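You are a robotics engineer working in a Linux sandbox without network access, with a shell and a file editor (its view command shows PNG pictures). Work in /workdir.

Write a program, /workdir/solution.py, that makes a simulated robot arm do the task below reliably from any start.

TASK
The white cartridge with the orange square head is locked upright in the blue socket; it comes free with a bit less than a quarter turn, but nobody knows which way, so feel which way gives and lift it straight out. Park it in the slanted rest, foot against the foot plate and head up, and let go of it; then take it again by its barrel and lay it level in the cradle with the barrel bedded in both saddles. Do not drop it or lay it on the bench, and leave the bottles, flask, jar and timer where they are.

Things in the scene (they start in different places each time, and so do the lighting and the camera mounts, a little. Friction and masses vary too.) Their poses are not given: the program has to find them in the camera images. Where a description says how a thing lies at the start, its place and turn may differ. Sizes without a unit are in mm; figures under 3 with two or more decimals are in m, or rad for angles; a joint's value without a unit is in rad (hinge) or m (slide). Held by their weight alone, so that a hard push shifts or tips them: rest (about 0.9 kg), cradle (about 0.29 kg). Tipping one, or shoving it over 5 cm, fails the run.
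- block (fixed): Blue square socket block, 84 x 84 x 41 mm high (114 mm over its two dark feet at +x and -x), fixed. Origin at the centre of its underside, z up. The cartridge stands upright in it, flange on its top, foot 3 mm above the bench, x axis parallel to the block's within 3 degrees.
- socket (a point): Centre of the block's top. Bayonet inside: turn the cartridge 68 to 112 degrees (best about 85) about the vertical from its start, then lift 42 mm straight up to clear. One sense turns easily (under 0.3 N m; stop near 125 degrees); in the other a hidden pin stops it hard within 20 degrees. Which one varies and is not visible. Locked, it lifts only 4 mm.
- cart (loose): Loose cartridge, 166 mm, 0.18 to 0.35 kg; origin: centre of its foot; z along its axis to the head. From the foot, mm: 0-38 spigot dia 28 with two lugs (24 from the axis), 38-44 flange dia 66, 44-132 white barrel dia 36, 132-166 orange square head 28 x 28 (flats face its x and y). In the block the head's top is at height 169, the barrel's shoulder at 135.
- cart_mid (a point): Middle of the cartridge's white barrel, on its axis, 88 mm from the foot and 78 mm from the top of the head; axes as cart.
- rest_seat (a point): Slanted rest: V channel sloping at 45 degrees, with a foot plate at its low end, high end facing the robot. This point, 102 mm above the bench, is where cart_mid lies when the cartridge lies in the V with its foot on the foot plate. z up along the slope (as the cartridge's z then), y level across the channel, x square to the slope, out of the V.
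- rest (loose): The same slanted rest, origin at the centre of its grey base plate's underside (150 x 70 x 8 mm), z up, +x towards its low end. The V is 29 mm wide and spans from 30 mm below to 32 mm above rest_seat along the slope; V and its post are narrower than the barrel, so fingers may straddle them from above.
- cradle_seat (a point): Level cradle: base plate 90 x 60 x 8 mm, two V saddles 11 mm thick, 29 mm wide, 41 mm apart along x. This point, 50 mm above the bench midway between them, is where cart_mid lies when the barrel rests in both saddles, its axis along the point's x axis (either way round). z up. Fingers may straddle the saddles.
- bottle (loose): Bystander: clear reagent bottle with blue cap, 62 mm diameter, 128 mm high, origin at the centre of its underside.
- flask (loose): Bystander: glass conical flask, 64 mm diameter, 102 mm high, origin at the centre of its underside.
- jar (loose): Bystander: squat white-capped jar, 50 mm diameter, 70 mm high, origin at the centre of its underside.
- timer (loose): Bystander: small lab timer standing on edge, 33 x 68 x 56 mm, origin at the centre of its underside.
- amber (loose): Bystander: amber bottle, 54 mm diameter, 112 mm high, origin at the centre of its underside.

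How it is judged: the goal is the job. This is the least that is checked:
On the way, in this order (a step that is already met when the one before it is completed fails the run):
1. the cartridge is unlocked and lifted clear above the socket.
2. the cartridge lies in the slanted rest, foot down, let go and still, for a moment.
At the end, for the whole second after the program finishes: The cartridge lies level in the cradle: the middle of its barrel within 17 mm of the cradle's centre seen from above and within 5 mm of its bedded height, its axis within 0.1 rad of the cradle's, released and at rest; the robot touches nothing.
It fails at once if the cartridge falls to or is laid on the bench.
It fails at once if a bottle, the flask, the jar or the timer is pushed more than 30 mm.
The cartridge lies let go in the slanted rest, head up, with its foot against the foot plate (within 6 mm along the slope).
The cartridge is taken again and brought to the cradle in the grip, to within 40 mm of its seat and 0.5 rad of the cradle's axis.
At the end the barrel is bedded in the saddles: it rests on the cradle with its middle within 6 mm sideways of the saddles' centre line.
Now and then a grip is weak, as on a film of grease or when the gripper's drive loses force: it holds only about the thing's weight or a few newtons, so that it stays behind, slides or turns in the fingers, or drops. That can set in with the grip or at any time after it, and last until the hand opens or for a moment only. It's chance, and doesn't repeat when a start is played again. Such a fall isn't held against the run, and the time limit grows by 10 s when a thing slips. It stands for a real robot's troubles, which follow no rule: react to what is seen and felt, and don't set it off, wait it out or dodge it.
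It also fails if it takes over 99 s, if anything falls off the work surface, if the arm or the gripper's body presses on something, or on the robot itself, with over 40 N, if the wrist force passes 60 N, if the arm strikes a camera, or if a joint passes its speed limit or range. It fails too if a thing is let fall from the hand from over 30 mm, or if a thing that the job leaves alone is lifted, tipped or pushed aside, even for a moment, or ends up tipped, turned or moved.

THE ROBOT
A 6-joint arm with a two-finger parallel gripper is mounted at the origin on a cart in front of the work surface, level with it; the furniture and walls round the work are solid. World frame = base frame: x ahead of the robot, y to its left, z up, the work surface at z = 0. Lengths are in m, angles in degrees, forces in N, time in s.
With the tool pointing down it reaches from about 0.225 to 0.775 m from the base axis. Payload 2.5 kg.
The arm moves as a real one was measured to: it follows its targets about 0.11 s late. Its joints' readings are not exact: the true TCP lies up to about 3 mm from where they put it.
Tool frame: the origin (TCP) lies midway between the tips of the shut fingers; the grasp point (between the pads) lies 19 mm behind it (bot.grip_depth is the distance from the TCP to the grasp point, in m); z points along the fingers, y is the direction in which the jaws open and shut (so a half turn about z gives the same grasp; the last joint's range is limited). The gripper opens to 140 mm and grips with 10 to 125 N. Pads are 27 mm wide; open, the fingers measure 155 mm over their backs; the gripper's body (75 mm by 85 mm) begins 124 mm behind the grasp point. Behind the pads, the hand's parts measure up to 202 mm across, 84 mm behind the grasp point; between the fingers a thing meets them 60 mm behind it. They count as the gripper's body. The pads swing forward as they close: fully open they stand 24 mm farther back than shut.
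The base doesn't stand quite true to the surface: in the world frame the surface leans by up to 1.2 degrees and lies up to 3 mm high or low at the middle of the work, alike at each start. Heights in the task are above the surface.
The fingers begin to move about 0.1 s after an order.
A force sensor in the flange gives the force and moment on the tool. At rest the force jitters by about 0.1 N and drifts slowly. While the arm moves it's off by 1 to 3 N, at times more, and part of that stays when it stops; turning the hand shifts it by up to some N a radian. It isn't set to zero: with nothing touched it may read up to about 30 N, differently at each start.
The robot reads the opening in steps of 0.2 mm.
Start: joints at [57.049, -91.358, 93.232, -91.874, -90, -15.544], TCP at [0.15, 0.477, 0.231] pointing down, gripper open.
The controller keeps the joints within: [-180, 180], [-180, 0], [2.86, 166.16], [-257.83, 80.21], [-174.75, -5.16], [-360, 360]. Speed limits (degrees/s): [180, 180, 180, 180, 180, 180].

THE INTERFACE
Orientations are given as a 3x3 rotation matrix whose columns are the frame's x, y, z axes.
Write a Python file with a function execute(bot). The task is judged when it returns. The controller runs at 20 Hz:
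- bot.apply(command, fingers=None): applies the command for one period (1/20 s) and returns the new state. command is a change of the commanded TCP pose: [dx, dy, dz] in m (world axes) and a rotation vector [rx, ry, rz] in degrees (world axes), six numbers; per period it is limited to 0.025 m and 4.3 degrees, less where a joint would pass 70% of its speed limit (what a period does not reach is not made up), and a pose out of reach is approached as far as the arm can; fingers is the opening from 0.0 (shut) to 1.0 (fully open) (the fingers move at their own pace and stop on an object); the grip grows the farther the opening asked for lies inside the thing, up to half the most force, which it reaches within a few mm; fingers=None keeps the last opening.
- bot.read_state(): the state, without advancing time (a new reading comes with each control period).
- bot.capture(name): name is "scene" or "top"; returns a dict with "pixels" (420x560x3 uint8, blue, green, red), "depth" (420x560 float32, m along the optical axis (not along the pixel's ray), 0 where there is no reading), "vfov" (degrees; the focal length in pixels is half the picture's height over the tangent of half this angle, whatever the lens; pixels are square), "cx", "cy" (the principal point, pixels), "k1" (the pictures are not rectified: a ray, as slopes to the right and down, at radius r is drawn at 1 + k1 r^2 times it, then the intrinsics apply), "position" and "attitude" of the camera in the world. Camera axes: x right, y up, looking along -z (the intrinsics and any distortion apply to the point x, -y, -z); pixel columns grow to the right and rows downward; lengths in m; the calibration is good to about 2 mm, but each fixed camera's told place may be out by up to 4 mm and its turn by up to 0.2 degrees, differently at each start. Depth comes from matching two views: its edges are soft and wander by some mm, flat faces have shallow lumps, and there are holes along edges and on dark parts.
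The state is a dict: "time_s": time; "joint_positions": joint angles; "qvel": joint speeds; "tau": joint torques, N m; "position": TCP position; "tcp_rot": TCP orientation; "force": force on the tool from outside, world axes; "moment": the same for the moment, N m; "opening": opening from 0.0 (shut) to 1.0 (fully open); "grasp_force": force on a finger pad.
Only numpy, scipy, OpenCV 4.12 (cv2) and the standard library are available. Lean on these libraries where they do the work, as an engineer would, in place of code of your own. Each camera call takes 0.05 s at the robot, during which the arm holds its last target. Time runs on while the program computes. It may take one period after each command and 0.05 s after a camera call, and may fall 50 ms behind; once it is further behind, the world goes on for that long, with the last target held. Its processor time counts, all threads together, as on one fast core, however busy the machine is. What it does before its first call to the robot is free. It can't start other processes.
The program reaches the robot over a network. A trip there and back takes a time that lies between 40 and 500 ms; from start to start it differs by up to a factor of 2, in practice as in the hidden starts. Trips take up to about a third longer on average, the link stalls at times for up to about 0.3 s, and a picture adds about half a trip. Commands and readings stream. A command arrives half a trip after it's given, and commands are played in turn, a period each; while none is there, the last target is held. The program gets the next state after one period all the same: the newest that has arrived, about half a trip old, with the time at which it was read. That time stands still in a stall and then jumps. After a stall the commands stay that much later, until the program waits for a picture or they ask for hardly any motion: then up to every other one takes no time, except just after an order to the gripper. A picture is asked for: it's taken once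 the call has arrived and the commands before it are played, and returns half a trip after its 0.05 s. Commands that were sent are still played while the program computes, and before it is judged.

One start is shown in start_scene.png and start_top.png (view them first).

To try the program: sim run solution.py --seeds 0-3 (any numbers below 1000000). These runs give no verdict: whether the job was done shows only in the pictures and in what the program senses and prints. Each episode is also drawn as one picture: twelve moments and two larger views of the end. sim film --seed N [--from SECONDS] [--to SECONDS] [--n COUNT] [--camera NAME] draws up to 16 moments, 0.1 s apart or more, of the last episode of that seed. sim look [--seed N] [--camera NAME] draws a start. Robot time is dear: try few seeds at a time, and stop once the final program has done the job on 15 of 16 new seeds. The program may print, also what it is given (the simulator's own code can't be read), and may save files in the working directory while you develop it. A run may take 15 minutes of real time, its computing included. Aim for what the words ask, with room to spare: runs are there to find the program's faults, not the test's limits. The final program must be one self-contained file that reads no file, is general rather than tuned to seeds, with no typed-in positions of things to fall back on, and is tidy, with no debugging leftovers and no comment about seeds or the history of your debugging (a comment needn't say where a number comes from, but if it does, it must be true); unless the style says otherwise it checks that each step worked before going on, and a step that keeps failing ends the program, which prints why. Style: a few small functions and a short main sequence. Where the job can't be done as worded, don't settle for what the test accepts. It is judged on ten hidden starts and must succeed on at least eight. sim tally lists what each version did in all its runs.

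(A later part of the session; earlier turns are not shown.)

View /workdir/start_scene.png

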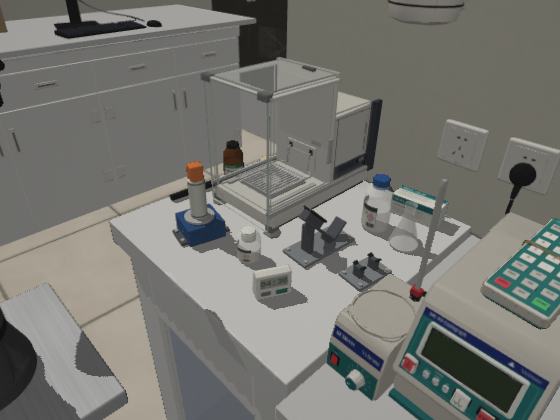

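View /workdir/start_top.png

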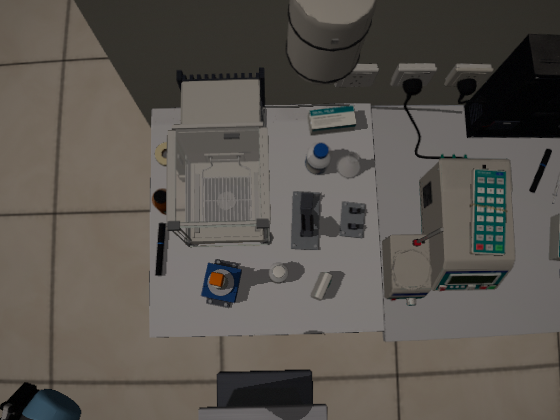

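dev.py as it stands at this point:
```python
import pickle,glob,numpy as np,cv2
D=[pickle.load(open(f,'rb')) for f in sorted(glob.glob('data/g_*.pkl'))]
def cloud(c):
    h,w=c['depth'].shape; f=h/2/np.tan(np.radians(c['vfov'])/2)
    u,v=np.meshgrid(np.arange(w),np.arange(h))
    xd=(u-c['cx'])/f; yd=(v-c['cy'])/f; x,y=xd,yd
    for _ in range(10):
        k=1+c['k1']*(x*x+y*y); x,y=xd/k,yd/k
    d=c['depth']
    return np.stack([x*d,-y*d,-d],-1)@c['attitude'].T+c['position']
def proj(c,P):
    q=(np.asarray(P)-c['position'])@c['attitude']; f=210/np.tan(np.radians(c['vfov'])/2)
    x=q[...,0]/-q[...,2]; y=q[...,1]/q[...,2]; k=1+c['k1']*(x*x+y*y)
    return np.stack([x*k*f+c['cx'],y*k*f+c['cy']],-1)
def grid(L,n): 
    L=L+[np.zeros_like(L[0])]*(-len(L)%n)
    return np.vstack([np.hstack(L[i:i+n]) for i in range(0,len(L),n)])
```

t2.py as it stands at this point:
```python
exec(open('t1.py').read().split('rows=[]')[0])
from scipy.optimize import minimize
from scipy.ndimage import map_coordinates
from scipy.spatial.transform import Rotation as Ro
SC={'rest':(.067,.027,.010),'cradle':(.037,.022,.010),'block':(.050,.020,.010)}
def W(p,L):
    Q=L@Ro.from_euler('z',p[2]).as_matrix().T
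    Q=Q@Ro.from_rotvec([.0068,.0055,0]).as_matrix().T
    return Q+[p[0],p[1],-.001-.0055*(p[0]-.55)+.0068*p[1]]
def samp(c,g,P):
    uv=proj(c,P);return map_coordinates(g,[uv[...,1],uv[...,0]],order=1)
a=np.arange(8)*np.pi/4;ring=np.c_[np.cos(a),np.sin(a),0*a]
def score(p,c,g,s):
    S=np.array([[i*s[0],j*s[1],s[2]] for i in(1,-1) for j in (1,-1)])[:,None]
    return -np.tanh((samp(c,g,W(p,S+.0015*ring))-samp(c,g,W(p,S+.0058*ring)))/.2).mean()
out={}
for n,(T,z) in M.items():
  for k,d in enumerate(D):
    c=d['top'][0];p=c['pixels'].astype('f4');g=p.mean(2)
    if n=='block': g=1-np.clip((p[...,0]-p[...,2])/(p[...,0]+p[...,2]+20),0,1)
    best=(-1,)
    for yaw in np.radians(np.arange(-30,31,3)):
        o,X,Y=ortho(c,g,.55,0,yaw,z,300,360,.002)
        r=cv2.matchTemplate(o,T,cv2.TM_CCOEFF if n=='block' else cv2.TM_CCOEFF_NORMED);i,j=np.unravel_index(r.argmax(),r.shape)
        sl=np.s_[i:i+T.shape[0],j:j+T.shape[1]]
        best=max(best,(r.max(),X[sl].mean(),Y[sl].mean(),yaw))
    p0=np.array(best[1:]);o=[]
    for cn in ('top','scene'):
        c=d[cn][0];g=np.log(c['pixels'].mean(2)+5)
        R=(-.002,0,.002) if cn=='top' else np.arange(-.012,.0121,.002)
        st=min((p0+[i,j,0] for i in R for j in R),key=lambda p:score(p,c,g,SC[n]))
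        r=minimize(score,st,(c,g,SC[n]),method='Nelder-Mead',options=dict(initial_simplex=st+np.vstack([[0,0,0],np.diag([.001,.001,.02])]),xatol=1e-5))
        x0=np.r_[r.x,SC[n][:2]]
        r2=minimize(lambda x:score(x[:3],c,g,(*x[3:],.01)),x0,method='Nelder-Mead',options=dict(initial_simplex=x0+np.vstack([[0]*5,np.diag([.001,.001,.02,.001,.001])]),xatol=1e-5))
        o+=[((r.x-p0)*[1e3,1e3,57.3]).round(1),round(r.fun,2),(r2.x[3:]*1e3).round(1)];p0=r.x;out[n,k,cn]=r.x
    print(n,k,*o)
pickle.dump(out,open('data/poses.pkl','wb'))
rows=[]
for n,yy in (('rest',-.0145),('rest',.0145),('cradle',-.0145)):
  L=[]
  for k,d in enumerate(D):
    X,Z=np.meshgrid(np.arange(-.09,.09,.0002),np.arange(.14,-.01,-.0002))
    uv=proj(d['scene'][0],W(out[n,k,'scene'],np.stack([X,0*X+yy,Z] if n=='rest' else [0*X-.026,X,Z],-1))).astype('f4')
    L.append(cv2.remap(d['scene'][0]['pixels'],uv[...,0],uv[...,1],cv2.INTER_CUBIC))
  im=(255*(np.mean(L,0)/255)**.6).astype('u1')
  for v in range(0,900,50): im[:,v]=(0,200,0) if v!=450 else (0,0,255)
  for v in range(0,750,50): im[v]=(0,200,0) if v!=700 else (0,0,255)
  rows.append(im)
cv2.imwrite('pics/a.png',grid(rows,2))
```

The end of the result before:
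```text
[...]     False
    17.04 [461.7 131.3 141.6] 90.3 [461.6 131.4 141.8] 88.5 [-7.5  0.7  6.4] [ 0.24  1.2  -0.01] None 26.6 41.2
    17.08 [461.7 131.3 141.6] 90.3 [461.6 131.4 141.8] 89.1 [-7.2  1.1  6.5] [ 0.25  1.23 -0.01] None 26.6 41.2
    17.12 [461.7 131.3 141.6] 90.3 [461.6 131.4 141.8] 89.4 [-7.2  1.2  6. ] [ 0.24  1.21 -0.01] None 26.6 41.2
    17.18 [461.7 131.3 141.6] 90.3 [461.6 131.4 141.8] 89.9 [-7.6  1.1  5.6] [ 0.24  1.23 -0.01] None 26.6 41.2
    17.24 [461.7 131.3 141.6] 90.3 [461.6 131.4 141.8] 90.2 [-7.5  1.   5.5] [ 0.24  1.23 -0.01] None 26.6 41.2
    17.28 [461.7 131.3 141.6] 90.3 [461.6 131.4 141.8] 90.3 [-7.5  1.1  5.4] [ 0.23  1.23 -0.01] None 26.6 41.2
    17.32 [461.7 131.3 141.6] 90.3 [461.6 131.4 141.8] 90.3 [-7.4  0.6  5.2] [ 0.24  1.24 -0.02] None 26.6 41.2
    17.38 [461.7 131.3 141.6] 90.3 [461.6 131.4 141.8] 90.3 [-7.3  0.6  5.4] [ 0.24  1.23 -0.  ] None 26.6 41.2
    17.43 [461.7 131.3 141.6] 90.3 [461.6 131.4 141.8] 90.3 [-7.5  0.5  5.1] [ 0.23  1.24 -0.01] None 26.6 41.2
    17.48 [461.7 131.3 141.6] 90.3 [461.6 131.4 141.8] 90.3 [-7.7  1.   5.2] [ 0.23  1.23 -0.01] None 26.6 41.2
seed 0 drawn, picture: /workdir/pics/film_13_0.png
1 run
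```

```bash
cd /workdir; cat base.py > e2.py; cat >> e2.py <<'E'
import pickle
def execute(bot):
    arm=Arm(bot)
    g=shift(.38,-.15,.12)@turn('z',53)@turn('x',180)
    arm.move(shift(z=.15)@g);arm.move(g);o=[]
    for w in (.028,.044,.060):
        arm.wait(1.,w);o.append((arm.pose,bot.capture('scene')))
    pickle.dump(o,open('data/hand.pkl','wb'))
E
sim run e2.py --seeds 0; python3 -c "
from dev import *
L=[]
for T,c in pickle.load(open('data/hand.pkl','rb')):
    Y,Z=np.meshgrid(np.arange(-.1,.1,.0004),np.arange(-.34,.02,.0004))
    uv=proj(c,np.stack([0*Y,Y,Z],-1)@T[:3,:3].T+T[:3,3]).astype('f4')
    im=(255*(cv2.remap(c['pixels'],uv[...,0],uv[...,1],cv2.INTER_CUBIC)/255)**.6).astype('u1')
    im[::50]=(0,200,0);im[:,::50]=(0,200,0);im[850]=im[0,0]*0+(0,0,255);im[:,250]=(0,0,255);L.append(im)
cv2.imwrite('pics/a.png',grid(L,3))"
```

View /workdir/pics/a.png

```text
seed 0: ran (8.35 s)
  peaks (forces smoothed over 0.04 s; joint_speed as a share of its limit): {'wrist_N': 1.56, 'joint_speed': 0.33}
seed 0 drawn, picture: /workdir/pics/film_14_0.png
1 run
```

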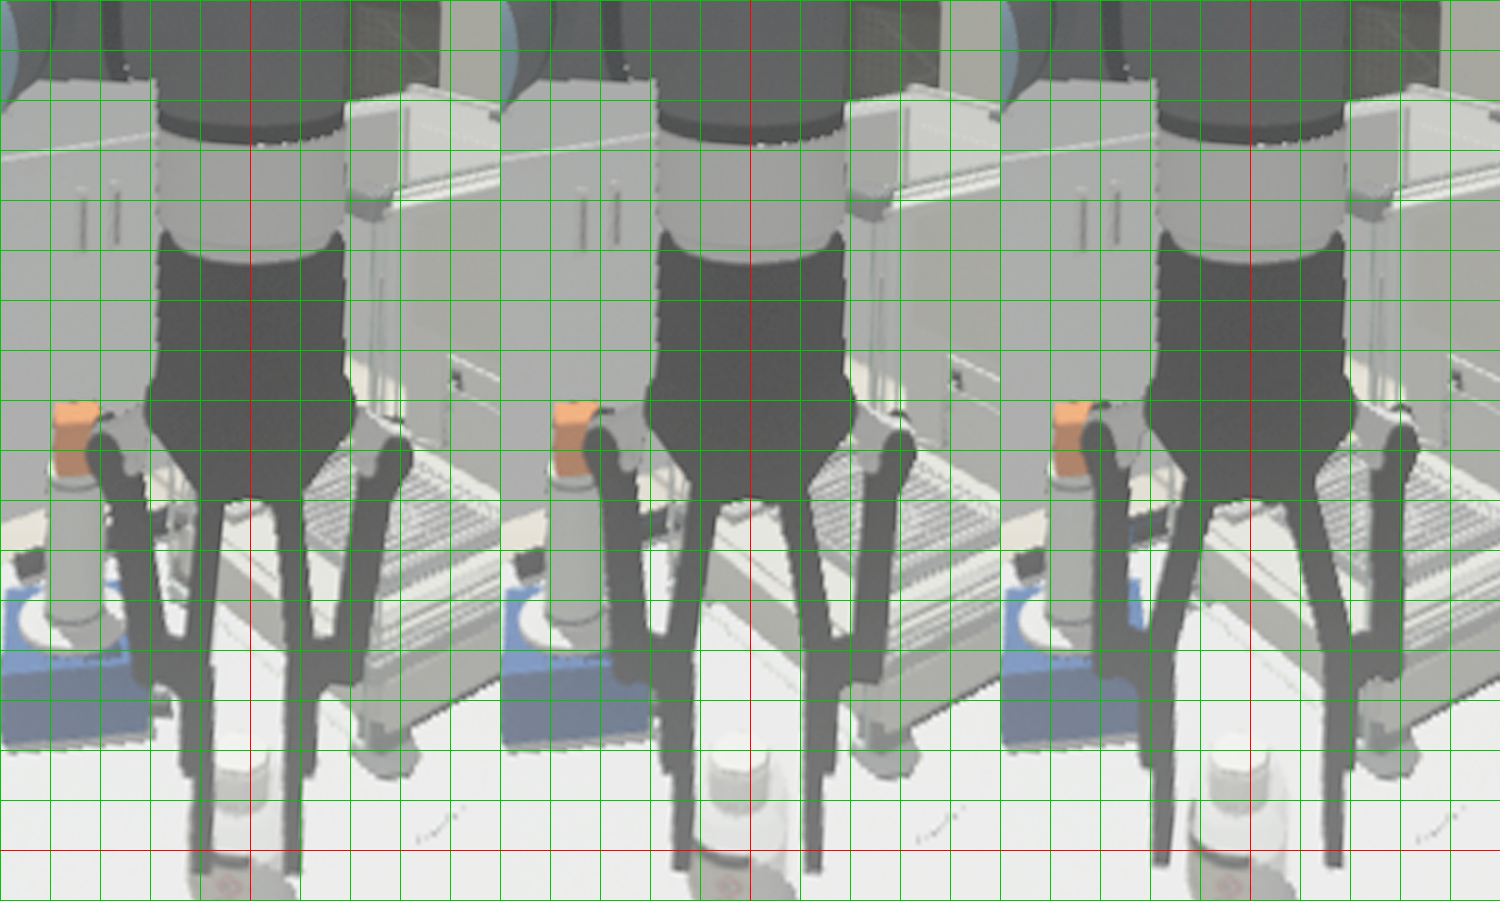

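```bash
cd /workdir; cat > solution.py <<'E'
"""Unlock a cartridge, park it in the slanted rest, regrip it and bed it in the cradle.

Poses are 4x4 matrices; lengths are in m and angles in degrees unless marked.
A cartridge or seat frame lies at the barrel's middle, z towards the head, x upwards.
"""
import itertools

import cv2
import numpy as np
from scipy.ndimage import map_coordinates
from scipy.optimize import least_squares, minimize
from scipy.spatial.transform import Rotation

PERIOD = 0.05
STROKE = 0.140
HEAD, BARREL = 0.028, 0.036  # widths between the pads
SQUEEZE = 0.007              # opening ordered inside a held thing
GAP = 0.020                  # spare opening while the fingers pass a thing
UP = np.array([0.0, 0.0, 1.0])


class Failure(Exception):
    """A step did not work; the message says why."""


# ---------------------------------------------------------------- geometry

def shift(x=0.0, y=0.0, z=0.0):
    pose = np.eye(4)
    pose[:3, 3] = x, y, z
    return pose


def turn(axes, degrees):
    pose = np.eye(4)
    pose[:3, :3] = Rotation.from_euler(axes, degrees, degrees=True).as_matrix()
    return pose


def transform(pose, points):
    return points @ pose[:3, :3].T + pose[:3, 3]


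def unit(vector):
    return vector / np.linalg.norm(vector)


def axis_frame(origin, axis, x_hint=UP):
    z = unit(axis)
    y = unit(np.cross(z, x_hint))
    return np.vstack([np.c_[np.cross(y, z), y, z, origin], [0, 0, 0, 1]])


def difference(start, goal):
    """Translation and rotation vector from one pose to another, in world axes."""
    spin = Rotation.from_matrix(goal[:3, :3] @ start[:3, :3].T)
    return goal[:3, 3] - start[:3, 3], spin.as_rotvec(degrees=True)


def between(start, goal, share):
    step, spin = difference(start, goal)
    pose = shift(*(start[:3, 3] + share * step))
    pose[:3, :3] = Rotation.from_rotvec(share * spin, degrees=True).as_matrix() @ start[:3, :3]
    return pose


def agree(a, b, distance, degrees):
    """Whether two cartridge frames have about the same middle and axis."""
    return (np.linalg.norm(a[:3, 3] - b[:3, 3]) < distance
            and a[:3, 2] @ b[:3, 2] > np.cos(np.radians(degrees)))


def ring(radius, z=0.0):
    angles = np.arange(8) * np.pi / 4
    return np.c_[radius * np.cos(angles), radius * np.sin(angles), np.full(8, z)]


# Where the cartridge lies in each fixture, and the tool's pose on its head.
SEATS = {"block": shift(z=0.091),
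         "rest": shift(x=-0.007, z=0.102) @ turn("y", -45),
         "cradle": shift(z=0.050) @ turn("y", -90)}
HEAD_GRASP = shift(z=0.050) @ turn("x", 180)


# ------------------------------------------------------------------ vision

# Each fixture from above, in mm: length, width and height of its plate, place of
# its four screw heads, and its shade at (x, y) with the bench's as 1.
PLATES = {
    "block": ((84, 84, 41), (50, 20), lambda x, y: np.hypot(x, y) < 33),
    "rest": ((150, 70, 8), (66, 27),
             lambda x, y: np.where((x > -42) & (abs(y) < 15), 0.25, 0.55)),
    "cradle": ((90, 60, 8), (37, 22),
               lambda x, y: np.where((abs(abs(x - 3) - 20) < 8) & (abs(y) < 14), 0.25, 0.55)),
}


class View:
    """One picture, with a world point for each pixel (nan where there is no depth)."""

    def __init__(self, shot, offset=0.0, depth_scale=1.0):
        self.shot = shot
        self.eye = shot["position"] + offset
        self.image = shot["pixels"].astype(np.float32)
        self.grey = self.image.mean(axis=2)
        self.focal = len(self.image) / 2 / np.tan(np.radians(shot["vfov"]) / 2)
        rows, cols = np.indices(self.grey.shape)
        x, y = (cols - shot["cx"]) / self.focal, (rows - shot["cy"]) / self.focal
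        bend, scale = shot["k1"] * (x * x + y * y), 1.0
        for _ in range(5):
            scale = 1 + bend / scale ** 2
        rays = np.dstack([x / scale, -y / scale, -np.ones_like(x)]) @ shot["attitude"].T
        self.depth = np.where(shot["depth"] > 0, shot["depth"] * depth_scale, np.nan)
        self.points = self.eye + rays * self.depth[..., None]

    def sample(self, channel, points):
        """Values of an image channel where world points appear."""
        local = (points - self.eye) @ self.shot["attitude"]
        x, y = -local[..., 0] / local[..., 2], local[..., 1] / local[..., 2]
        scale = self.focal * (1 + self.shot["k1"] * (x * x + y * y))
        pixels = [y * scale + self.shot["cy"], x * scale + self.shot["cx"]]
        return map_coordinates(channel, pixels, order=1, mode="nearest")

    def bench_mask(self):
        x, y, z = np.moveaxis(self.points, 2, 0)
        return (abs(z) < 0.015) & (abs(x - 0.55) < 0.3) & (abs(y) < 0.28)


def bench_plane(view):
    """Coefficients of z = a x + b y + c for the work surface."""
    x, y, z = view.points[view.bench_mask()][::4].T
    return least_squares(lambda w: w[0] * x + w[1] * y + w[2] - z, [0, 0, np.median(z)],
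                         loss="cauchy", f_scale=0.002).x


def match_plate(view, bench, name):
    """Template search over the arm's reach: score, x, y and yaw of a fixture on the bench."""
    (length, width, height), _, shade = PLATES[name]
    x, y = np.mgrid[-length / 2 - 9:length / 2 + 10:2, -width / 2 - 9:width / 2 + 10:2]
    template = np.float32(np.where((abs(x) < length / 2) & (abs(y) < width / 2), shade(x, y), 1))
    channel = view.grey
    if name == "block":
        blue, _, red = cv2.split(view.image)
        channel = np.minimum((red - blue) / (red + blue + 20), 0.1) + view.grey / 2000
    x, y = np.mgrid[190:910:2, -360:360:2]
    plan = view.sample(channel, transform(bench, np.dstack([x, y, 0 * x + height]) / 1000))
    matches = []
    for yaw in range(-90, 90, 3):
        warp = cv2.getRotationMatrix2D((len(plan) / 2,) * 2, -yaw, 1)
        turned = cv2.warpAffine(plan, warp, plan.shape, borderMode=cv2.BORDER_REPLICATE)
        _, score, _, corner = cv2.minMaxLoc(cv2.matchTemplate(turned, template, cv2.TM_CCOEFF_NORMED))
        centre = corner + (np.array(template.shape[::-1]) - 1) / 2
        col, row = cv2.invertAffineTransform(warp) @ [*centre, 1]
        matches.append((score, (x[0, 0] + 2 * row) / 1000, (y[0, 0] + 2 * col) / 1000, yaw))
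    return max(matches)


def find_seat(view, bench, name):
    """A fixture's seat frame, refined on its bright screw heads; None if it is not in sight."""
    score, x, y, yaw = match_plate(view, bench, name)
    along, across = PLATES[name][1]
    screws = np.array([[[i * along, j * across, 10]] for i in (1, -1) for j in (1, -1)])
    probes = np.array([screws + ring(1.5), screws + ring(5.8)]) / 1000
    light = np.log(view.grey + 5)

    def pose(p):
        return bench @ shift(p[0], p[1]) @ turn("z", p[2])

    def cost(p):
        screw, around = view.sample(light, transform(pose(p), probes))
        return np.tanh((around - screw) / 0.2).mean()

    yaws = (yaw, yaw - np.copysign(90, yaw)) if name == "block" else (yaw,)
    guess = min(([x, y, angle] for angle in yaws), key=cost)
    simplex = guess + np.vstack([np.zeros(3), np.diag([0.0015, 0.0015, 1.5])])
    fit = minimize(cost, guess, method="Nelder-Mead",
                   options={"initial_simplex": simplex, "xatol": 0.01})
    return pose(fit.x) @ SEATS[name] if score > 0.65 and fit.fun < -0.3 else None


def cartridge_points(view, empty, socket):
    """Orange and white points that the first picture lacks or that stand over the socket."""
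    blue, green, red = cv2.split(view.image / np.median(empty.image[empty.bench_mask()], axis=0))
    x, y, z = np.moveaxis(view.points - socket[:3, 3], 2, 0)
    new = (view.depth < np.nan_to_num(empty.depth, nan=np.inf) - 0.010) & (view.points[..., 2] > 0.005)
    new |= (np.hypot(x, y) < 0.035) & (z > -0.04)
    orange = (red > 0.5) & (blue < 0.45 * red) & (green > 0.3 * red) & (green < 0.85 * red)
    white = (blue > 0.42) & (abs(red - blue) < 0.25 * blue)
    kernel = np.ones((3, 3), np.uint8)
    return [view.points[cv2.erode(np.uint8(new & colour), kernel) > 0] for colour in (orange, white)]


def fit_cartridge(orange, white):
    """Cartridge frame that puts the orange points on its head and the white on its barrel."""
    if len(orange) < 8:
        raise Failure("the cartridge's head is not in sight")
    head = np.median(orange, axis=0)
    white = white[abs(np.linalg.norm(white - head, axis=1) - 0.06) < 0.04]
    if len(white) < 40:
        raise Failure("the cartridge's barrel is not in sight")

    def off_cylinder(points, radius, middle, half_length):
        sides = np.c_[np.hypot(points[:, 0], points[:, 1]) - radius,
                      abs(points[:, 2] - middle) - half_length]
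        return np.linalg.norm(np.maximum(sides, 0), axis=1) + np.minimum(sides.max(axis=1), 0)

    axis = unit(head - np.median(white, axis=0))
    guess = axis_frame(head - 0.061 * axis - 0.012 * UP, axis)

    def pose(p):
        return guess @ shift(*p[:3] / 1000) @ turn("xy", p[3:])

    def misfit(p):
        local = np.linalg.inv(pose(p))
        return 1000 * np.r_[off_cylinder(transform(local, orange), 0.0155, 0.061, 0.017),
                            off_cylinder(transform(local, white), 0.018, 0.0, 0.044)]

    fit = least_squares(misfit, np.zeros(5), loss="cauchy", f_scale=2, max_nfev=40)
    cart = pose(fit.x)
    return axis_frame(cart[:3, 3], cart[:3, 2])


class World:
    """What the cameras tell: the bench, the seats, the obstacles and the cartridge."""

    CELL = 0.004
    CORNER = np.array([0.1, -0.6, 0.012])  # of the clearance grid

    def __init__(self, bot):
        self.bot = bot
        self.first = {name: View(bot.capture(name)) for name in ("top", "scene")}
        planes = {name: bench_plane(view) for name, view in self.first.items()}
        plane = (planes["top"] + 2 * planes["scene"]) / 3
        self.bench = shift(z=plane[2]) @ turn("xy", np.degrees([plane[1], -plane[0]]))
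        self.offset = {name: np.zeros(3) for name in planes}
        self.depth_scale = {name: 1 + (planes[name] - plane) @ [0.55, 0, 1] / view.eye[2]
                            for name, view in self.first.items()}
        self.seats = {name: find_seat(self.first["top"], self.bench, name) for name in SEATS}
        for name, seat in self.seats.items():
            if seat is None:
                raise Failure(f"the {name} is not in sight")

    def view(self, name, shot=None):
        return View(shot or self.bot.capture(name), self.offset[name], self.depth_scale[name])

    def calibrate(self, error):
        """Correct the top camera by the error felt at the socket, then map the obstacles."""
        self.offset["top"] = error
        self.seats = {name: shift(*error) @ seat for name, seat in self.seats.items()}
        self.first = {name: self.view(name, view.shot) for name, view in self.first.items()}
        self.room = self.map_obstacles()

    def map_obstacles(self):
        """Grid of distances to everything that stands on the bench, but for the cartridge."""
        points = self.first["top"].points.reshape(-1, 3)
        beside_socket = np.linalg.norm(points[:, :2] - self.seats["block"][:2, 3], axis=1) > 0.06
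        points = points[(points[:, 0] > 0.3) & (beside_socket | (points[:, 2] < 0.045))]
        channel = np.mgrid[-14:-13, -14:15:2, -30:33:2].reshape(3, -1).T / 1000  # too dark for depth
        points = np.vstack([points, transform(self.seats["rest"], channel)])
        shape = (220, 260, 110)
        cells = np.rint((points - self.CORNER) / self.CELL).astype(int)
        cells = cells[((cells[:, :2] >= 0) & (cells[:, :2] < shape[:2])).all(axis=1)]
        heights = np.full(shape[:2], -1)
        np.maximum.at(heights, tuple(cells.T[:2]), cells[:, 2])
        layers = [np.full(shape[:2], self.CORNER[2], np.float32)]
        for level in range(1, shape[2]):
            sideways = cv2.distanceTransform(np.uint8(heights < level), cv2.DIST_L2, 5)
            layers.append(np.minimum(sideways * self.CELL, layers[-1] + self.CELL))
        return np.dstack(layers)

    def crowding(self, poses, hull):
        """Cost of a hull's points coming within 25 mm of obstacles, summed over poses."""
        cells = (np.array([transform(pose, hull) for pose in poses]) - self.CORNER) / self.CELL
        room = map_coordinates(self.room, np.moveaxis(cells, 2, 0), order=1, mode="nearest")
        return (np.maximum(1 - room / 0.025, 0) ** 2).sum()

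    def find_cartridge(self):
        seen = [cartridge_points(self.view(name), empty, self.seats["block"])
                for name, empty in self.first.items()]
        return fit_cartridge(*map(np.vstack, zip(*seen)))


# ------------------------------------------------------------------ motion

class Arm:
    """Smooth, force-guarded motion. grasp is the tool's pose on the held cartridge, or None."""

    def __init__(self, bot):
        self.bot = bot
        self.state = bot.read_state()
        self.target = self.pose
        self.order = STROKE
        self.grasp = None

    @property
    def pose(self):
        pose = shift(*self.state["position"])
        pose[:3, :3] = self.state["tcp_rot"]
        return pose

    @property
    def wrench(self):
        return np.array([self.state["force"], self.state["moment"]])

    @property
    def width(self):
        return self.state["opening"] * STROKE

    def step(self, pose):
        command = np.concatenate(difference(self.target, pose))
        self.state = self.bot.apply(command, self.order / STROKE)
        self.target = pose

    def wait(self, seconds=0.5):
        """Hold still until the readings are that much newer; return the settled wrench."""
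        end, readings = self.state["time_s"] + seconds, []
        while self.state["time_s"] < end or len(readings) < seconds / PERIOD:
            self.step(self.target)
            readings.append(self.wrench)
        return np.mean(readings[-3:], axis=0)

    def fingers(self, width):
        """Ease the fingers to an opening."""
        for self.order in np.linspace(self.order, width, 9)[1:]:
            self.step(self.target)
        self.wait()

    def check_grip(self):
        if self.grasp is not None and self.width < self.order + 0.002:
            self.grasp = None
            raise Failure("the cartridge is not in the fingers")

    def move(self, goal, speed=0.25, spin_speed=70, until=lambda: False):
        """Move straight to goal; return True if until() stopped the move."""
        start, force = self.target, self.wrench[0]
        seconds = max(np.linalg.norm(difference(start, goal), axis=1) / [speed, spin_speed])
        pace = np.convolve(np.ones(int(seconds / PERIOD) + 1), np.ones(5))
        for share in np.cumsum(pace) / pace.sum():
            self.step(between(start, goal, share))
            self.check_grip()
            if until():
                return True
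            push = self.wrench[0] - force
            if np.linalg.norm(push) > 20:
                self.back_off(shift(*0.004 * unit(push)) @ self.pose)
                raise Failure("the hand or the cartridge ran into something")
        return False

    def back_off(self, pose):
        """Return to a nearby pose as fast as the controller allows."""
        start = self.target
        count = int(max(np.linalg.norm(difference(start, pose), axis=1) / [0.015, 3.5])) + 1
        for i in range(count):
            self.step(between(start, pose, (i + 1) / count))

    def touch(self, direction, reach):
        """Creep along a direction and stop where the held cartridge first bears on something."""
        free = self.wait()[0]
        loads = [0.0]

        def bearing():
            loads.append((free - self.wrench[0]) @ direction)
            return min(loads[-2:]) > 1.5

        if not self.move(shift(*reach * direction) @ self.target, 0.004, until=bearing):
            raise Failure("the cartridge met no support where its seat should be")
        self.back_off(shift(*-0.0004 * direction) @ self.pose)


def hull(width, grasp=None):
    """Points on the outside of the hand and of the cartridge it holds, in the tool frame."""
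    half = width / 2
    outline = [(half + 0.008, 0), (half + 0.013, -0.035), (half + 0.031, -0.072),
               (half / 2 + 0.049, -0.117), (0.067, -0.162)]
    parts = [[(x, side * y, z) for y, z in outline for side in (1, -1) for x in (-0.014, 0.014)]]
    parts += [ring(0.040, z) for z in (-0.15, -0.20, -0.25, -0.30)] + [ring(0.060, -0.35)]
    if grasp is not None:
        rings = [ring(0.020, -0.088), ring(0.033, -0.047), ring(0.018), ring(0.020, 0.078)]
        parts.append(transform(np.linalg.inv(grasp), np.vstack(rings)))
    return np.vstack(parts)


def strain(pose):
    """Cost of a tool pose that leans far over or takes the wrist near the ends of its reach."""
    wrist = transform(pose, np.array([0, 0, -0.35]))
    lean = np.degrees(np.arccos(np.clip(-pose[2, 2], -1, 1)))
    excess = [(lean - 55) / 10, (np.linalg.norm(wrist - 0.16 * UP) - 0.83) / 0.01,
              (0.28 - np.hypot(*wrist[:2])) / 0.02]
    return (np.maximum(excess, 0) ** 2).sum()


def travel(arm, world, goal):
    """Go to goal by the shortest clear way, rising or swinging towards the base as needed."""
    start, shape = arm.target, hull(arm.order, arm.grasp)

    def route(rise, pull):
        height = max(start[2, 3], goal[2, 3]) + rise
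        up, over = (shift(z=height - pose[2, 3]) @ pose for pose in (start, goal))
        return [up] + [shift(x=-pull) @ between(up, over, 0.5)] * (pull > 0) + [over, goal]

    def cost(way):
        legs = list(zip([start] + way, way))
        poses = [between(a, b, share) for a, b in legs
                 for share in np.linspace(0, 1, 2 + int(np.linalg.norm(a - b) / 0.15)
                                          + int(np.linalg.norm((a - b)[:, 3]) / 0.02))[1:]]
        length = sum(np.linalg.norm((a - b)[:, 3]) for a, b in legs)
        return world.crowding(poses, shape) + sum(map(strain, way)) + 3 * length

    ways = [route(rise, pull) for rise in (0, 0.04, 0.08, 0.14) for pull in (0, 0.08, 0.16)]
    for pose in min(ways, key=cost):
        if not np.allclose(pose, arm.target):
            arm.move(pose)


def best_roll(world, frame, grasp, rolls):
    """Cost and tool pose of the roll about the cartridge's axis that leaves the hand most room."""
    shape = hull(BARREL + GAP)
    options = []
    for roll in rolls:
        pose = frame @ turn("z", roll) @ grasp
        crowding = world.crowding([pose, pose @ shift(z=-0.05), shift(z=0.04) @ pose], shape)
        options.append((crowding + strain(shift(z=0.06) @ pose) + (roll / 25) ** 2, pose))
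    return min(options, key=lambda option: option[0])


# ----------------------------------------------------------------- the job

# Rolls of the hand about the barrel at which the fingers still straddle each support.
ROLLS = {"rest": range(-15, 16, 5), "cradle": range(-35, 36, 5)}


def feel_offset(arm):
    """Close slowly until a pad meets the head; return the head's offset along the jaws."""
    free = arm.wait()[1]
    while arm.width > HEAD - 0.003:
        arm.order = max(arm.order - 0.0008, HEAD - SQUEEZE)
        arm.step(arm.target)
        tipping = (free - arm.wrench[1]) @ arm.target[:3, 0]
        if abs(tipping) > 0.05 or arm.state["grasp_force"] > 3 or arm.width < HEAD:
            return np.sign(tipping) * max(arm.width - HEAD, 0) / 2 * arm.target[:3, 1]
    raise Failure("the fingers did not meet the cartridge's head")


def feel_head(arm, world):
    """Feel both pairs of the head's flats; return how far it stands from where it was seen."""
    seen = world.seats["block"] @ HEAD_GRASP
    error = np.zeros(3)
    arm.order = 0.050
    arm.move(seen @ turn("z", -90) @ shift(z=-0.06))
    for angle in (-90, 0):
        arm.move(shift(*error) @ seen @ turn("z", angle), 0.1)
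        arm.order = 0.046
        error = error + feel_offset(arm)
        arm.order = 0.058
        arm.wait(0.2)
    return error


def unlock(arm, grip):
    """Turn the gripped head in the sense that gives, until the bayonet is open."""
    free = arm.wait(0.15)[1, 2]

    def resists():
        if arm.width > HEAD + 0.003:
            arm.back_off(between(arm.pose, start, 0.2))
            raise Failure("the head turned in the fingers")
        return abs(arm.wrench[1, 2] - free) > 0.55

    turned = difference(grip, arm.target)[1] @ grip[:3, 2]
    for sense in ((np.sign(turned),) if abs(turned) > 35 else (1, -1)):
        start = arm.target
        if not (abs(turned) <= 35 and arm.move(grip @ turn("z", 32 * sense), spin_speed=20, until=resists)
                or arm.move(grip @ turn("z", 87 * sense), spin_speed=45, until=resists)):
            return
        arm.back_off(arm.pose)
        arm.move(start)
    raise Failure("the cartridge turns neither way")


def pull_out(arm, world):
    """Grip the head, unlock the cartridge and lift it clear of the socket."""
    grip = world.seats["block"] @ HEAD_GRASP
    arm.grasp = None
    if arm.order < HEAD:
        arm.fingers(HEAD + GAP)
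    arm.move(shift(*difference(arm.target, grip)[0]) @ arm.target, 0.05)
    arm.fingers(HEAD - SQUEEZE)
    arm.grasp = HEAD_GRASP
    unlock(arm, grip)
    arm.move(arm.target @ shift(z=-0.012), 0.015)
    arm.move(arm.target @ shift(z=-0.048), 0.05)
    arm.wait(0.3)
    arm.check_grip()


def take_barrel(arm, world, name):
    """Pick the cartridge up by its barrel, with a grasp that also suits the named seat."""
    cart = world.find_cartridge()
    if agree(cart, world.seats["rest"], 0.006, 6):
        cart = world.seats["rest"]
    options = []
    for lean in range(0, 51, 5):
        grasp = turn("y", -90 - lean) @ shift(z=0.012)
        cost, pose = best_roll(world, cart, grasp, ROLLS["rest"])
        options.append((cost + best_roll(world, world.seats[name], grasp, ROLLS[name])[0]
                        + ((lean - 40) / 20) ** 2, grasp, pose))
    _, grasp, pose = min(options, key=lambda option: option[0])
    flip = min((np.eye(4), turn("z", 180)), key=lambda half: abs(
        arm.state["joint_positions"][5] - difference(arm.target, pose @ half)[1][2]))
    arm.order = BARREL + GAP
    travel(arm, world, pose @ flip @ shift(z=-0.10))
    arm.move(pose @ flip @ shift(z=-0.04))
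    arm.move(pose @ flip, 0.05)
    arm.fingers(BARREL - SQUEEZE)
    arm.grasp = grasp @ flip
    arm.move(shift(*0.02 * cart[:3, 0] + 0.004 * UP) @ arm.target, 0.05)
    arm.move(shift(z=0.04) @ arm.target, 0.12)


def hover(arm, world, name):
    """Bring the cartridge over a seat, allowing for any slip; return the tool's seated pose."""
    seat = world.seats[name]
    for _ in range(3):
        goal = best_roll(world, seat, arm.grasp, ROLLS[name])[1]
        travel(arm, world, shift(*0.05 * seat[:3, 0] + 0.01 * UP) @ goal)
        arm.wait(0.2)
        expected = arm.target @ np.linalg.inv(arm.grasp)
        cart = world.find_cartridge()
        if agree(cart, expected, 0.007, 5):
            return goal
        arm.grasp = np.linalg.inv(axis_frame(cart[:3, 3], cart[:3, 2], expected[:3, 0])) @ arm.target
    raise Failure("the cartridge keeps slipping in the fingers")


def lay_in(arm, world, name):
    """Lay the cartridge in the rest or the cradle, let go and check that it lies there."""
    if arm.grasp is None:
        take_barrel(arm, world, name)
    elif arm.grasp is HEAD_GRASP:
        # One pad goes under the head, so that the leaning cartridge cannot pivot between the pads.
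        arm.grasp = turn("z", np.copysign(90, arm.target[1, 0])) @ HEAD_GRASP
    seat = world.seats[name]
    out, along = seat[:3, 0], seat[:3, 2]
    goal = hover(arm, world, name)
    arm.move(shift(*0.007 * out + 0.006 * along * (name == "rest")) @ goal, 0.05)
    arm.touch(-out, 0.018)
    if name == "rest":
        arm.touch(-along, 0.018)
    arm.wait(0.3)
    laid = arm.target @ np.linalg.inv(arm.grasp)
    arm.grasp = None
    arm.fingers(arm.order + SQUEEZE + GAP)
    arm.move(arm.target @ shift(z=-0.07), 0.12)
    if not agree(world.find_cartridge(), seat, 0.008, 5):
        raise Failure(f"the cartridge does not lie true in the {name}")


def attempt(step, *args):
    """Run a step until it works; the fourth failure ends the job."""
    for tries in itertools.count(1):
        try:
            return step(*args)
        except Failure as why:
            if tries == 4:
                raise
            print(f"Trying again: {why}.")


def execute(bot):
    cv2.setNumThreads(1)
    try:
        arm, world = Arm(bot), World(bot)
        world.calibrate(feel_head(arm, world))
        attempt(pull_out, arm, world)
        attempt(lay_in, arm, world, "rest")
        attempt(lay_in, arm, world, "cradle")
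        print("Done: the cartridge lies in the cradle.")
    except Failure as why:
        print(f"Stopped: {why}.")
E
cat > wrap.txt <<'E'

import pickle, time
np.set_printoptions(suppress=True,linewidth=200)
LOG={'s':[],'c':[],'ev':[],'looks':[]}
G={}
def say(*a): print('%5.1f'%G['bot'].read_state()['time_s'],*a)
def rel(a,b):
    r=np.linalg.inv(b)@a; return '%s mm %s deg'%((r[:3,3]*1e3).round(1),np.degrees(np.arcsin(r[:2,2])).round(1))
class B:
    def __init__(s,b): s.b=b
    def read_state(s): return s.b.read_state()
    def apply(s,c,f=None):
        r=s.b.apply(c,f); LOG['s'].append((r,f,G['arm'].target)); return r
    def capture(s,n):
        r=s.b.capture(n); LOG['c'].append((n,r)); return r
def hook(o,n,after):
    f=o[n] if isinstance(o,dict) else getattr(o,n)
    def g(*a,**k):
        try: r=f(*a,**k)
        except Failure as e:
            say('FAIL',n,e); raise
        after(r,*a); return r
    o.__setitem__(n,g) if isinstance(o,dict) else setattr(o,n,g)
def held():
    a=G['arm']; return None if a.grasp is None else a.target@np.linalg.inv(a.grasp)
def near(c): return min(G['w'].seats.items(),key=lambda s:np.linalg.norm((s[1]-c)[:,3]))
def looked(r,w,*a):
    h=held(); n,ref=near(r) if h is None else ('held',h)
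    LOG['looks'].append((len(LOG['c']),n,ref,r)); say('look',n,rel(r,ref))
hook(Arm,'__init__',lambda r,s,*a:G.update(arm=s))
hook(World,'__init__',lambda r,s,*a:(G.update(w=s),say({n:(T[:2,3].round(3).tolist(),round(float(np.degrees(np.arctan2(-T[0,1],T[1,1]))))) for n,T in s.seats.items()})))
hook(World,'find_cartridge',looked)
hook(Arm,'touch',lambda r,*a:say('touch',rel(held(),near(held())[1]),'toolz',G['arm'].target[:3,2].round(2)))
hook(globals(),'feel_head',lambda r,*a:say('felt',(r*1e3).round(1)))
hook(globals(),'pull_out',lambda r,*a:say('out'))
hook(globals(),'take_barrel',lambda r,*a:say('took; toolz',G['arm'].target[:3,2].round(2)))
hook(globals(),'lay_in',lambda r,*a:None)
_ex=execute
def execute(bot):
    G['bot']=bot
    try: _ex(B(bot))
    finally:
        w=G.get('w')
        if w: LOG['w']={k:v for k,v in vars(w).items() if k not in('bot','first','room')}
        f='data/r_%d.pkl'%(time.time_ns()//1000%10**10); pickle.dump(LOG,open(f,'wb')); print('LOG',f)
E
cat > run.sh <<'E'
#!/bin/bash
cat solution.py wrap.txt $2 > dbg.py
sim run dbg.py --seeds $1 | tee last.txt | grep -v LOG
awk '/^seed [0-9]+:/{s=$2+0} /LOG/{system("mv "$2" data/s"s".pkl")}' last.txt
E
chmod +x run.sh; time ./run.sh 0-2
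```

```text
seed 0: ran (51.23 s, 0.45 s of it while the program computed)
  peaks (forces smoothed over 0.04 s; joint_speed as a share of its limit): {'wrist_N': 8.97, 'joint_speed': 0.55}
  printed:
      0.7 {'block': ([0.461, 0.132], -28), 'rest': ([0.659, -0.161], -16), 'cradle': ([0.605, -0.25], -8)}
      9.0 felt [-2.2 -0.1  0. ]
     12.1 FAIL pull_out the head turned in the fingers
    Trying again: the head turned in the fingers.
     22.4 out
     26.6 look held [-1.   1.1 -1.1] mm [0.4 1.2] deg
     30.1 touch [ 2.2 -0.1  5.9] mm [0. 0.] deg toolz [ 0.67 -0.19 -0.71]
     32.8 touch [ 1.9 -0.  -0.2] mm [0.1 0. ] deg toolz [ 0.67 -0.19 -0.71]
     35.3 look rest [ 0.9  1.  -2.9] mm [-2.4 -1.5] deg
     35.7 look rest [ 0.8  0.8 -2. ] mm [-1.7 -0.6] deg
     41.3 took; toolz [-0.09  0.03 -1.  ]
     43.3 look held [-0.5  1.  -1.8] mm [ 1.8 -0.4] deg
     47.4 touch [-0.   0.   0.1] mm [0. 0.] deg toolz [ 0.63 -0.08 -0.77]
     49.9 look cradle [-0.9  1.1 -2.3] mm [1.3 1.4] deg
    Done: the cartridge lies in the cradle.
seed 1: ran (68.52 s, 0.58 s of it while the program computed)
  peaks (forces smoothed over 0.04 s; joint_speed as a share of its limit): {'wrist_N': 7.43, 'joint_speed': 0.55}
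  printed:
      0.7 {'block': ([0.417, 0.118], 26), 'rest': ([0.608, -0.254], -19), 'cradle': ([0.667, -0.082], -12)}
      8.3 felt [ 3.8 -4.5 -0.1]
     15.5 out
     19.2 look held [-4.2  4.  -0.4] mm [ 0.9 -0.2] deg
     22.1 touch [ 4.3 -0.   6. ] mm [-0.  0.] deg toolz [ 0.67 -0.22 -0.71]
     24.9 touch [ 4.1 -0.  -1.2] mm [0. 0.] deg toolz [ 0.67 -0.22 -0.71]
     27.4 look rest [ 1.2  2.1 -2.5] mm [-1.2 -0.2] deg
     27.7 look rest [ 1.5  2.2 -1.7] mm [-0.4 -0.2] deg
     33.5 took; toolz [-0.25  0.09 -0.96]
     35.4 look held [-0.6 -1.   1.4] mm [-1.4  2.2] deg
     39.2 touch [0.7 0.1 0.1] mm [ 0. -0.] deg toolz [ 0.56  0.26 -0.79]
     41.6 look cradle [ 0.9 -3.6 -0.8] mm [-1.9  5.5] deg
     41.6 FAIL lay_in the cartridge does not lie true in the cradle
    Trying again: the cartridge does not lie true in the cradle.
     42.0 look cradle [-1.5 -1.5 -1.5] mm [0.4 3.2] deg
     46.5 took; toolz [ 0.3   0.18 -0.94]
     48.5 look held [-0.6  1.5  2.8] mm [-0.6 -2.1] deg
     52.2 touch [1.  0.  0.1] mm [ 0. -0.] deg toolz [ 0.32  0.28 -0.91]
     54.6 look cradle [1.9 2.1 1.5] mm [-4.1 -3. ] deg
     54.6 FAIL lay_in the cartridge does not lie true in the cradle
    Trying again: the cartridge does not lie true in the cradle.
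     55.0 look cradle [0.3 2.  0.7] mm [-3.1 -4. ] deg
     59.3 took; toolz [ 0.34  0.2  -0.92]
     61.0 look held [-1.6  1.8  3.6] mm [-0.4 -0.9] deg
     64.7 touch [1.  0.  0.1] mm [ 0. -0.] deg toolz [ 0.32  0.28 -0.91]
     67.1 look cradle [1.1 2.  1.1] mm [-1.6  1.3] deg
    Done: the cartridge lies in the cradle.
seed 2: ran (49.16 s, 0.33 s of it while the program computed)
  peaks (forces smoothed over 0.04 s; joint_speed as a share of its limit): {'wrist_N': 9.06, 'joint_speed': 0.52}
  printed:
      0.6 {'block': ([0.43, 0.133], -24), 'rest': ([0.634, -0.117], -14), 'cradle': ([0.669, -0.253], -2)}
      8.4 felt [-2.6 -1.   0. ]
     14.7 FAIL pull_out the cartridge is not in the fingers
    Trying again: the cartridge is not in the fingers.
     20.6 out
     24.6 look held [-2.5  1.2 -0. ] mm [-1.4  1.2] deg
     27.9 touch [2.8 0.1 5.9] mm [ 0. -0.] deg toolz [ 0.68 -0.16 -0.71]
     30.4 touch [ 2.5  0.1 -0. ] mm [ 0. -0.] deg toolz [ 0.68 -0.16 -0.71]
     33.0 look rest [-2.1  4.6  1.9] mm [-0.1  0.9] deg
     33.3 look rest [-3.2  4.6  3.1] mm [1.2 1.4] deg
     39.1 took; toolz [-0.11  0.03 -0.99]
     40.9 look held [ 2.7 -0.5  0.1] mm [-1.4  6.3] deg
     42.0 look held [-2.3  1.8  0.1] mm [ 0.8 -2.1] deg
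     45.4 touch [2.9 0.  0.1] mm [0. 0.] deg toolz [ 0.62  0.05 -0.78]
     47.8 look cradle [-1.  -1.8  2.6] mm [2.4 0. ] deg
    Done: the cartridge lies in the cradle.
seed 0 drawn, picture: /workdir/pics/film_17_0.png
seed 1 drawn, picture: /workdir/pics/film_17_1.png
seed 2 drawn, picture: /workdir/pics/film_17_2.png
3 run

real	3m28.501s
user	0m0.099s
sys	0m0.075s
```

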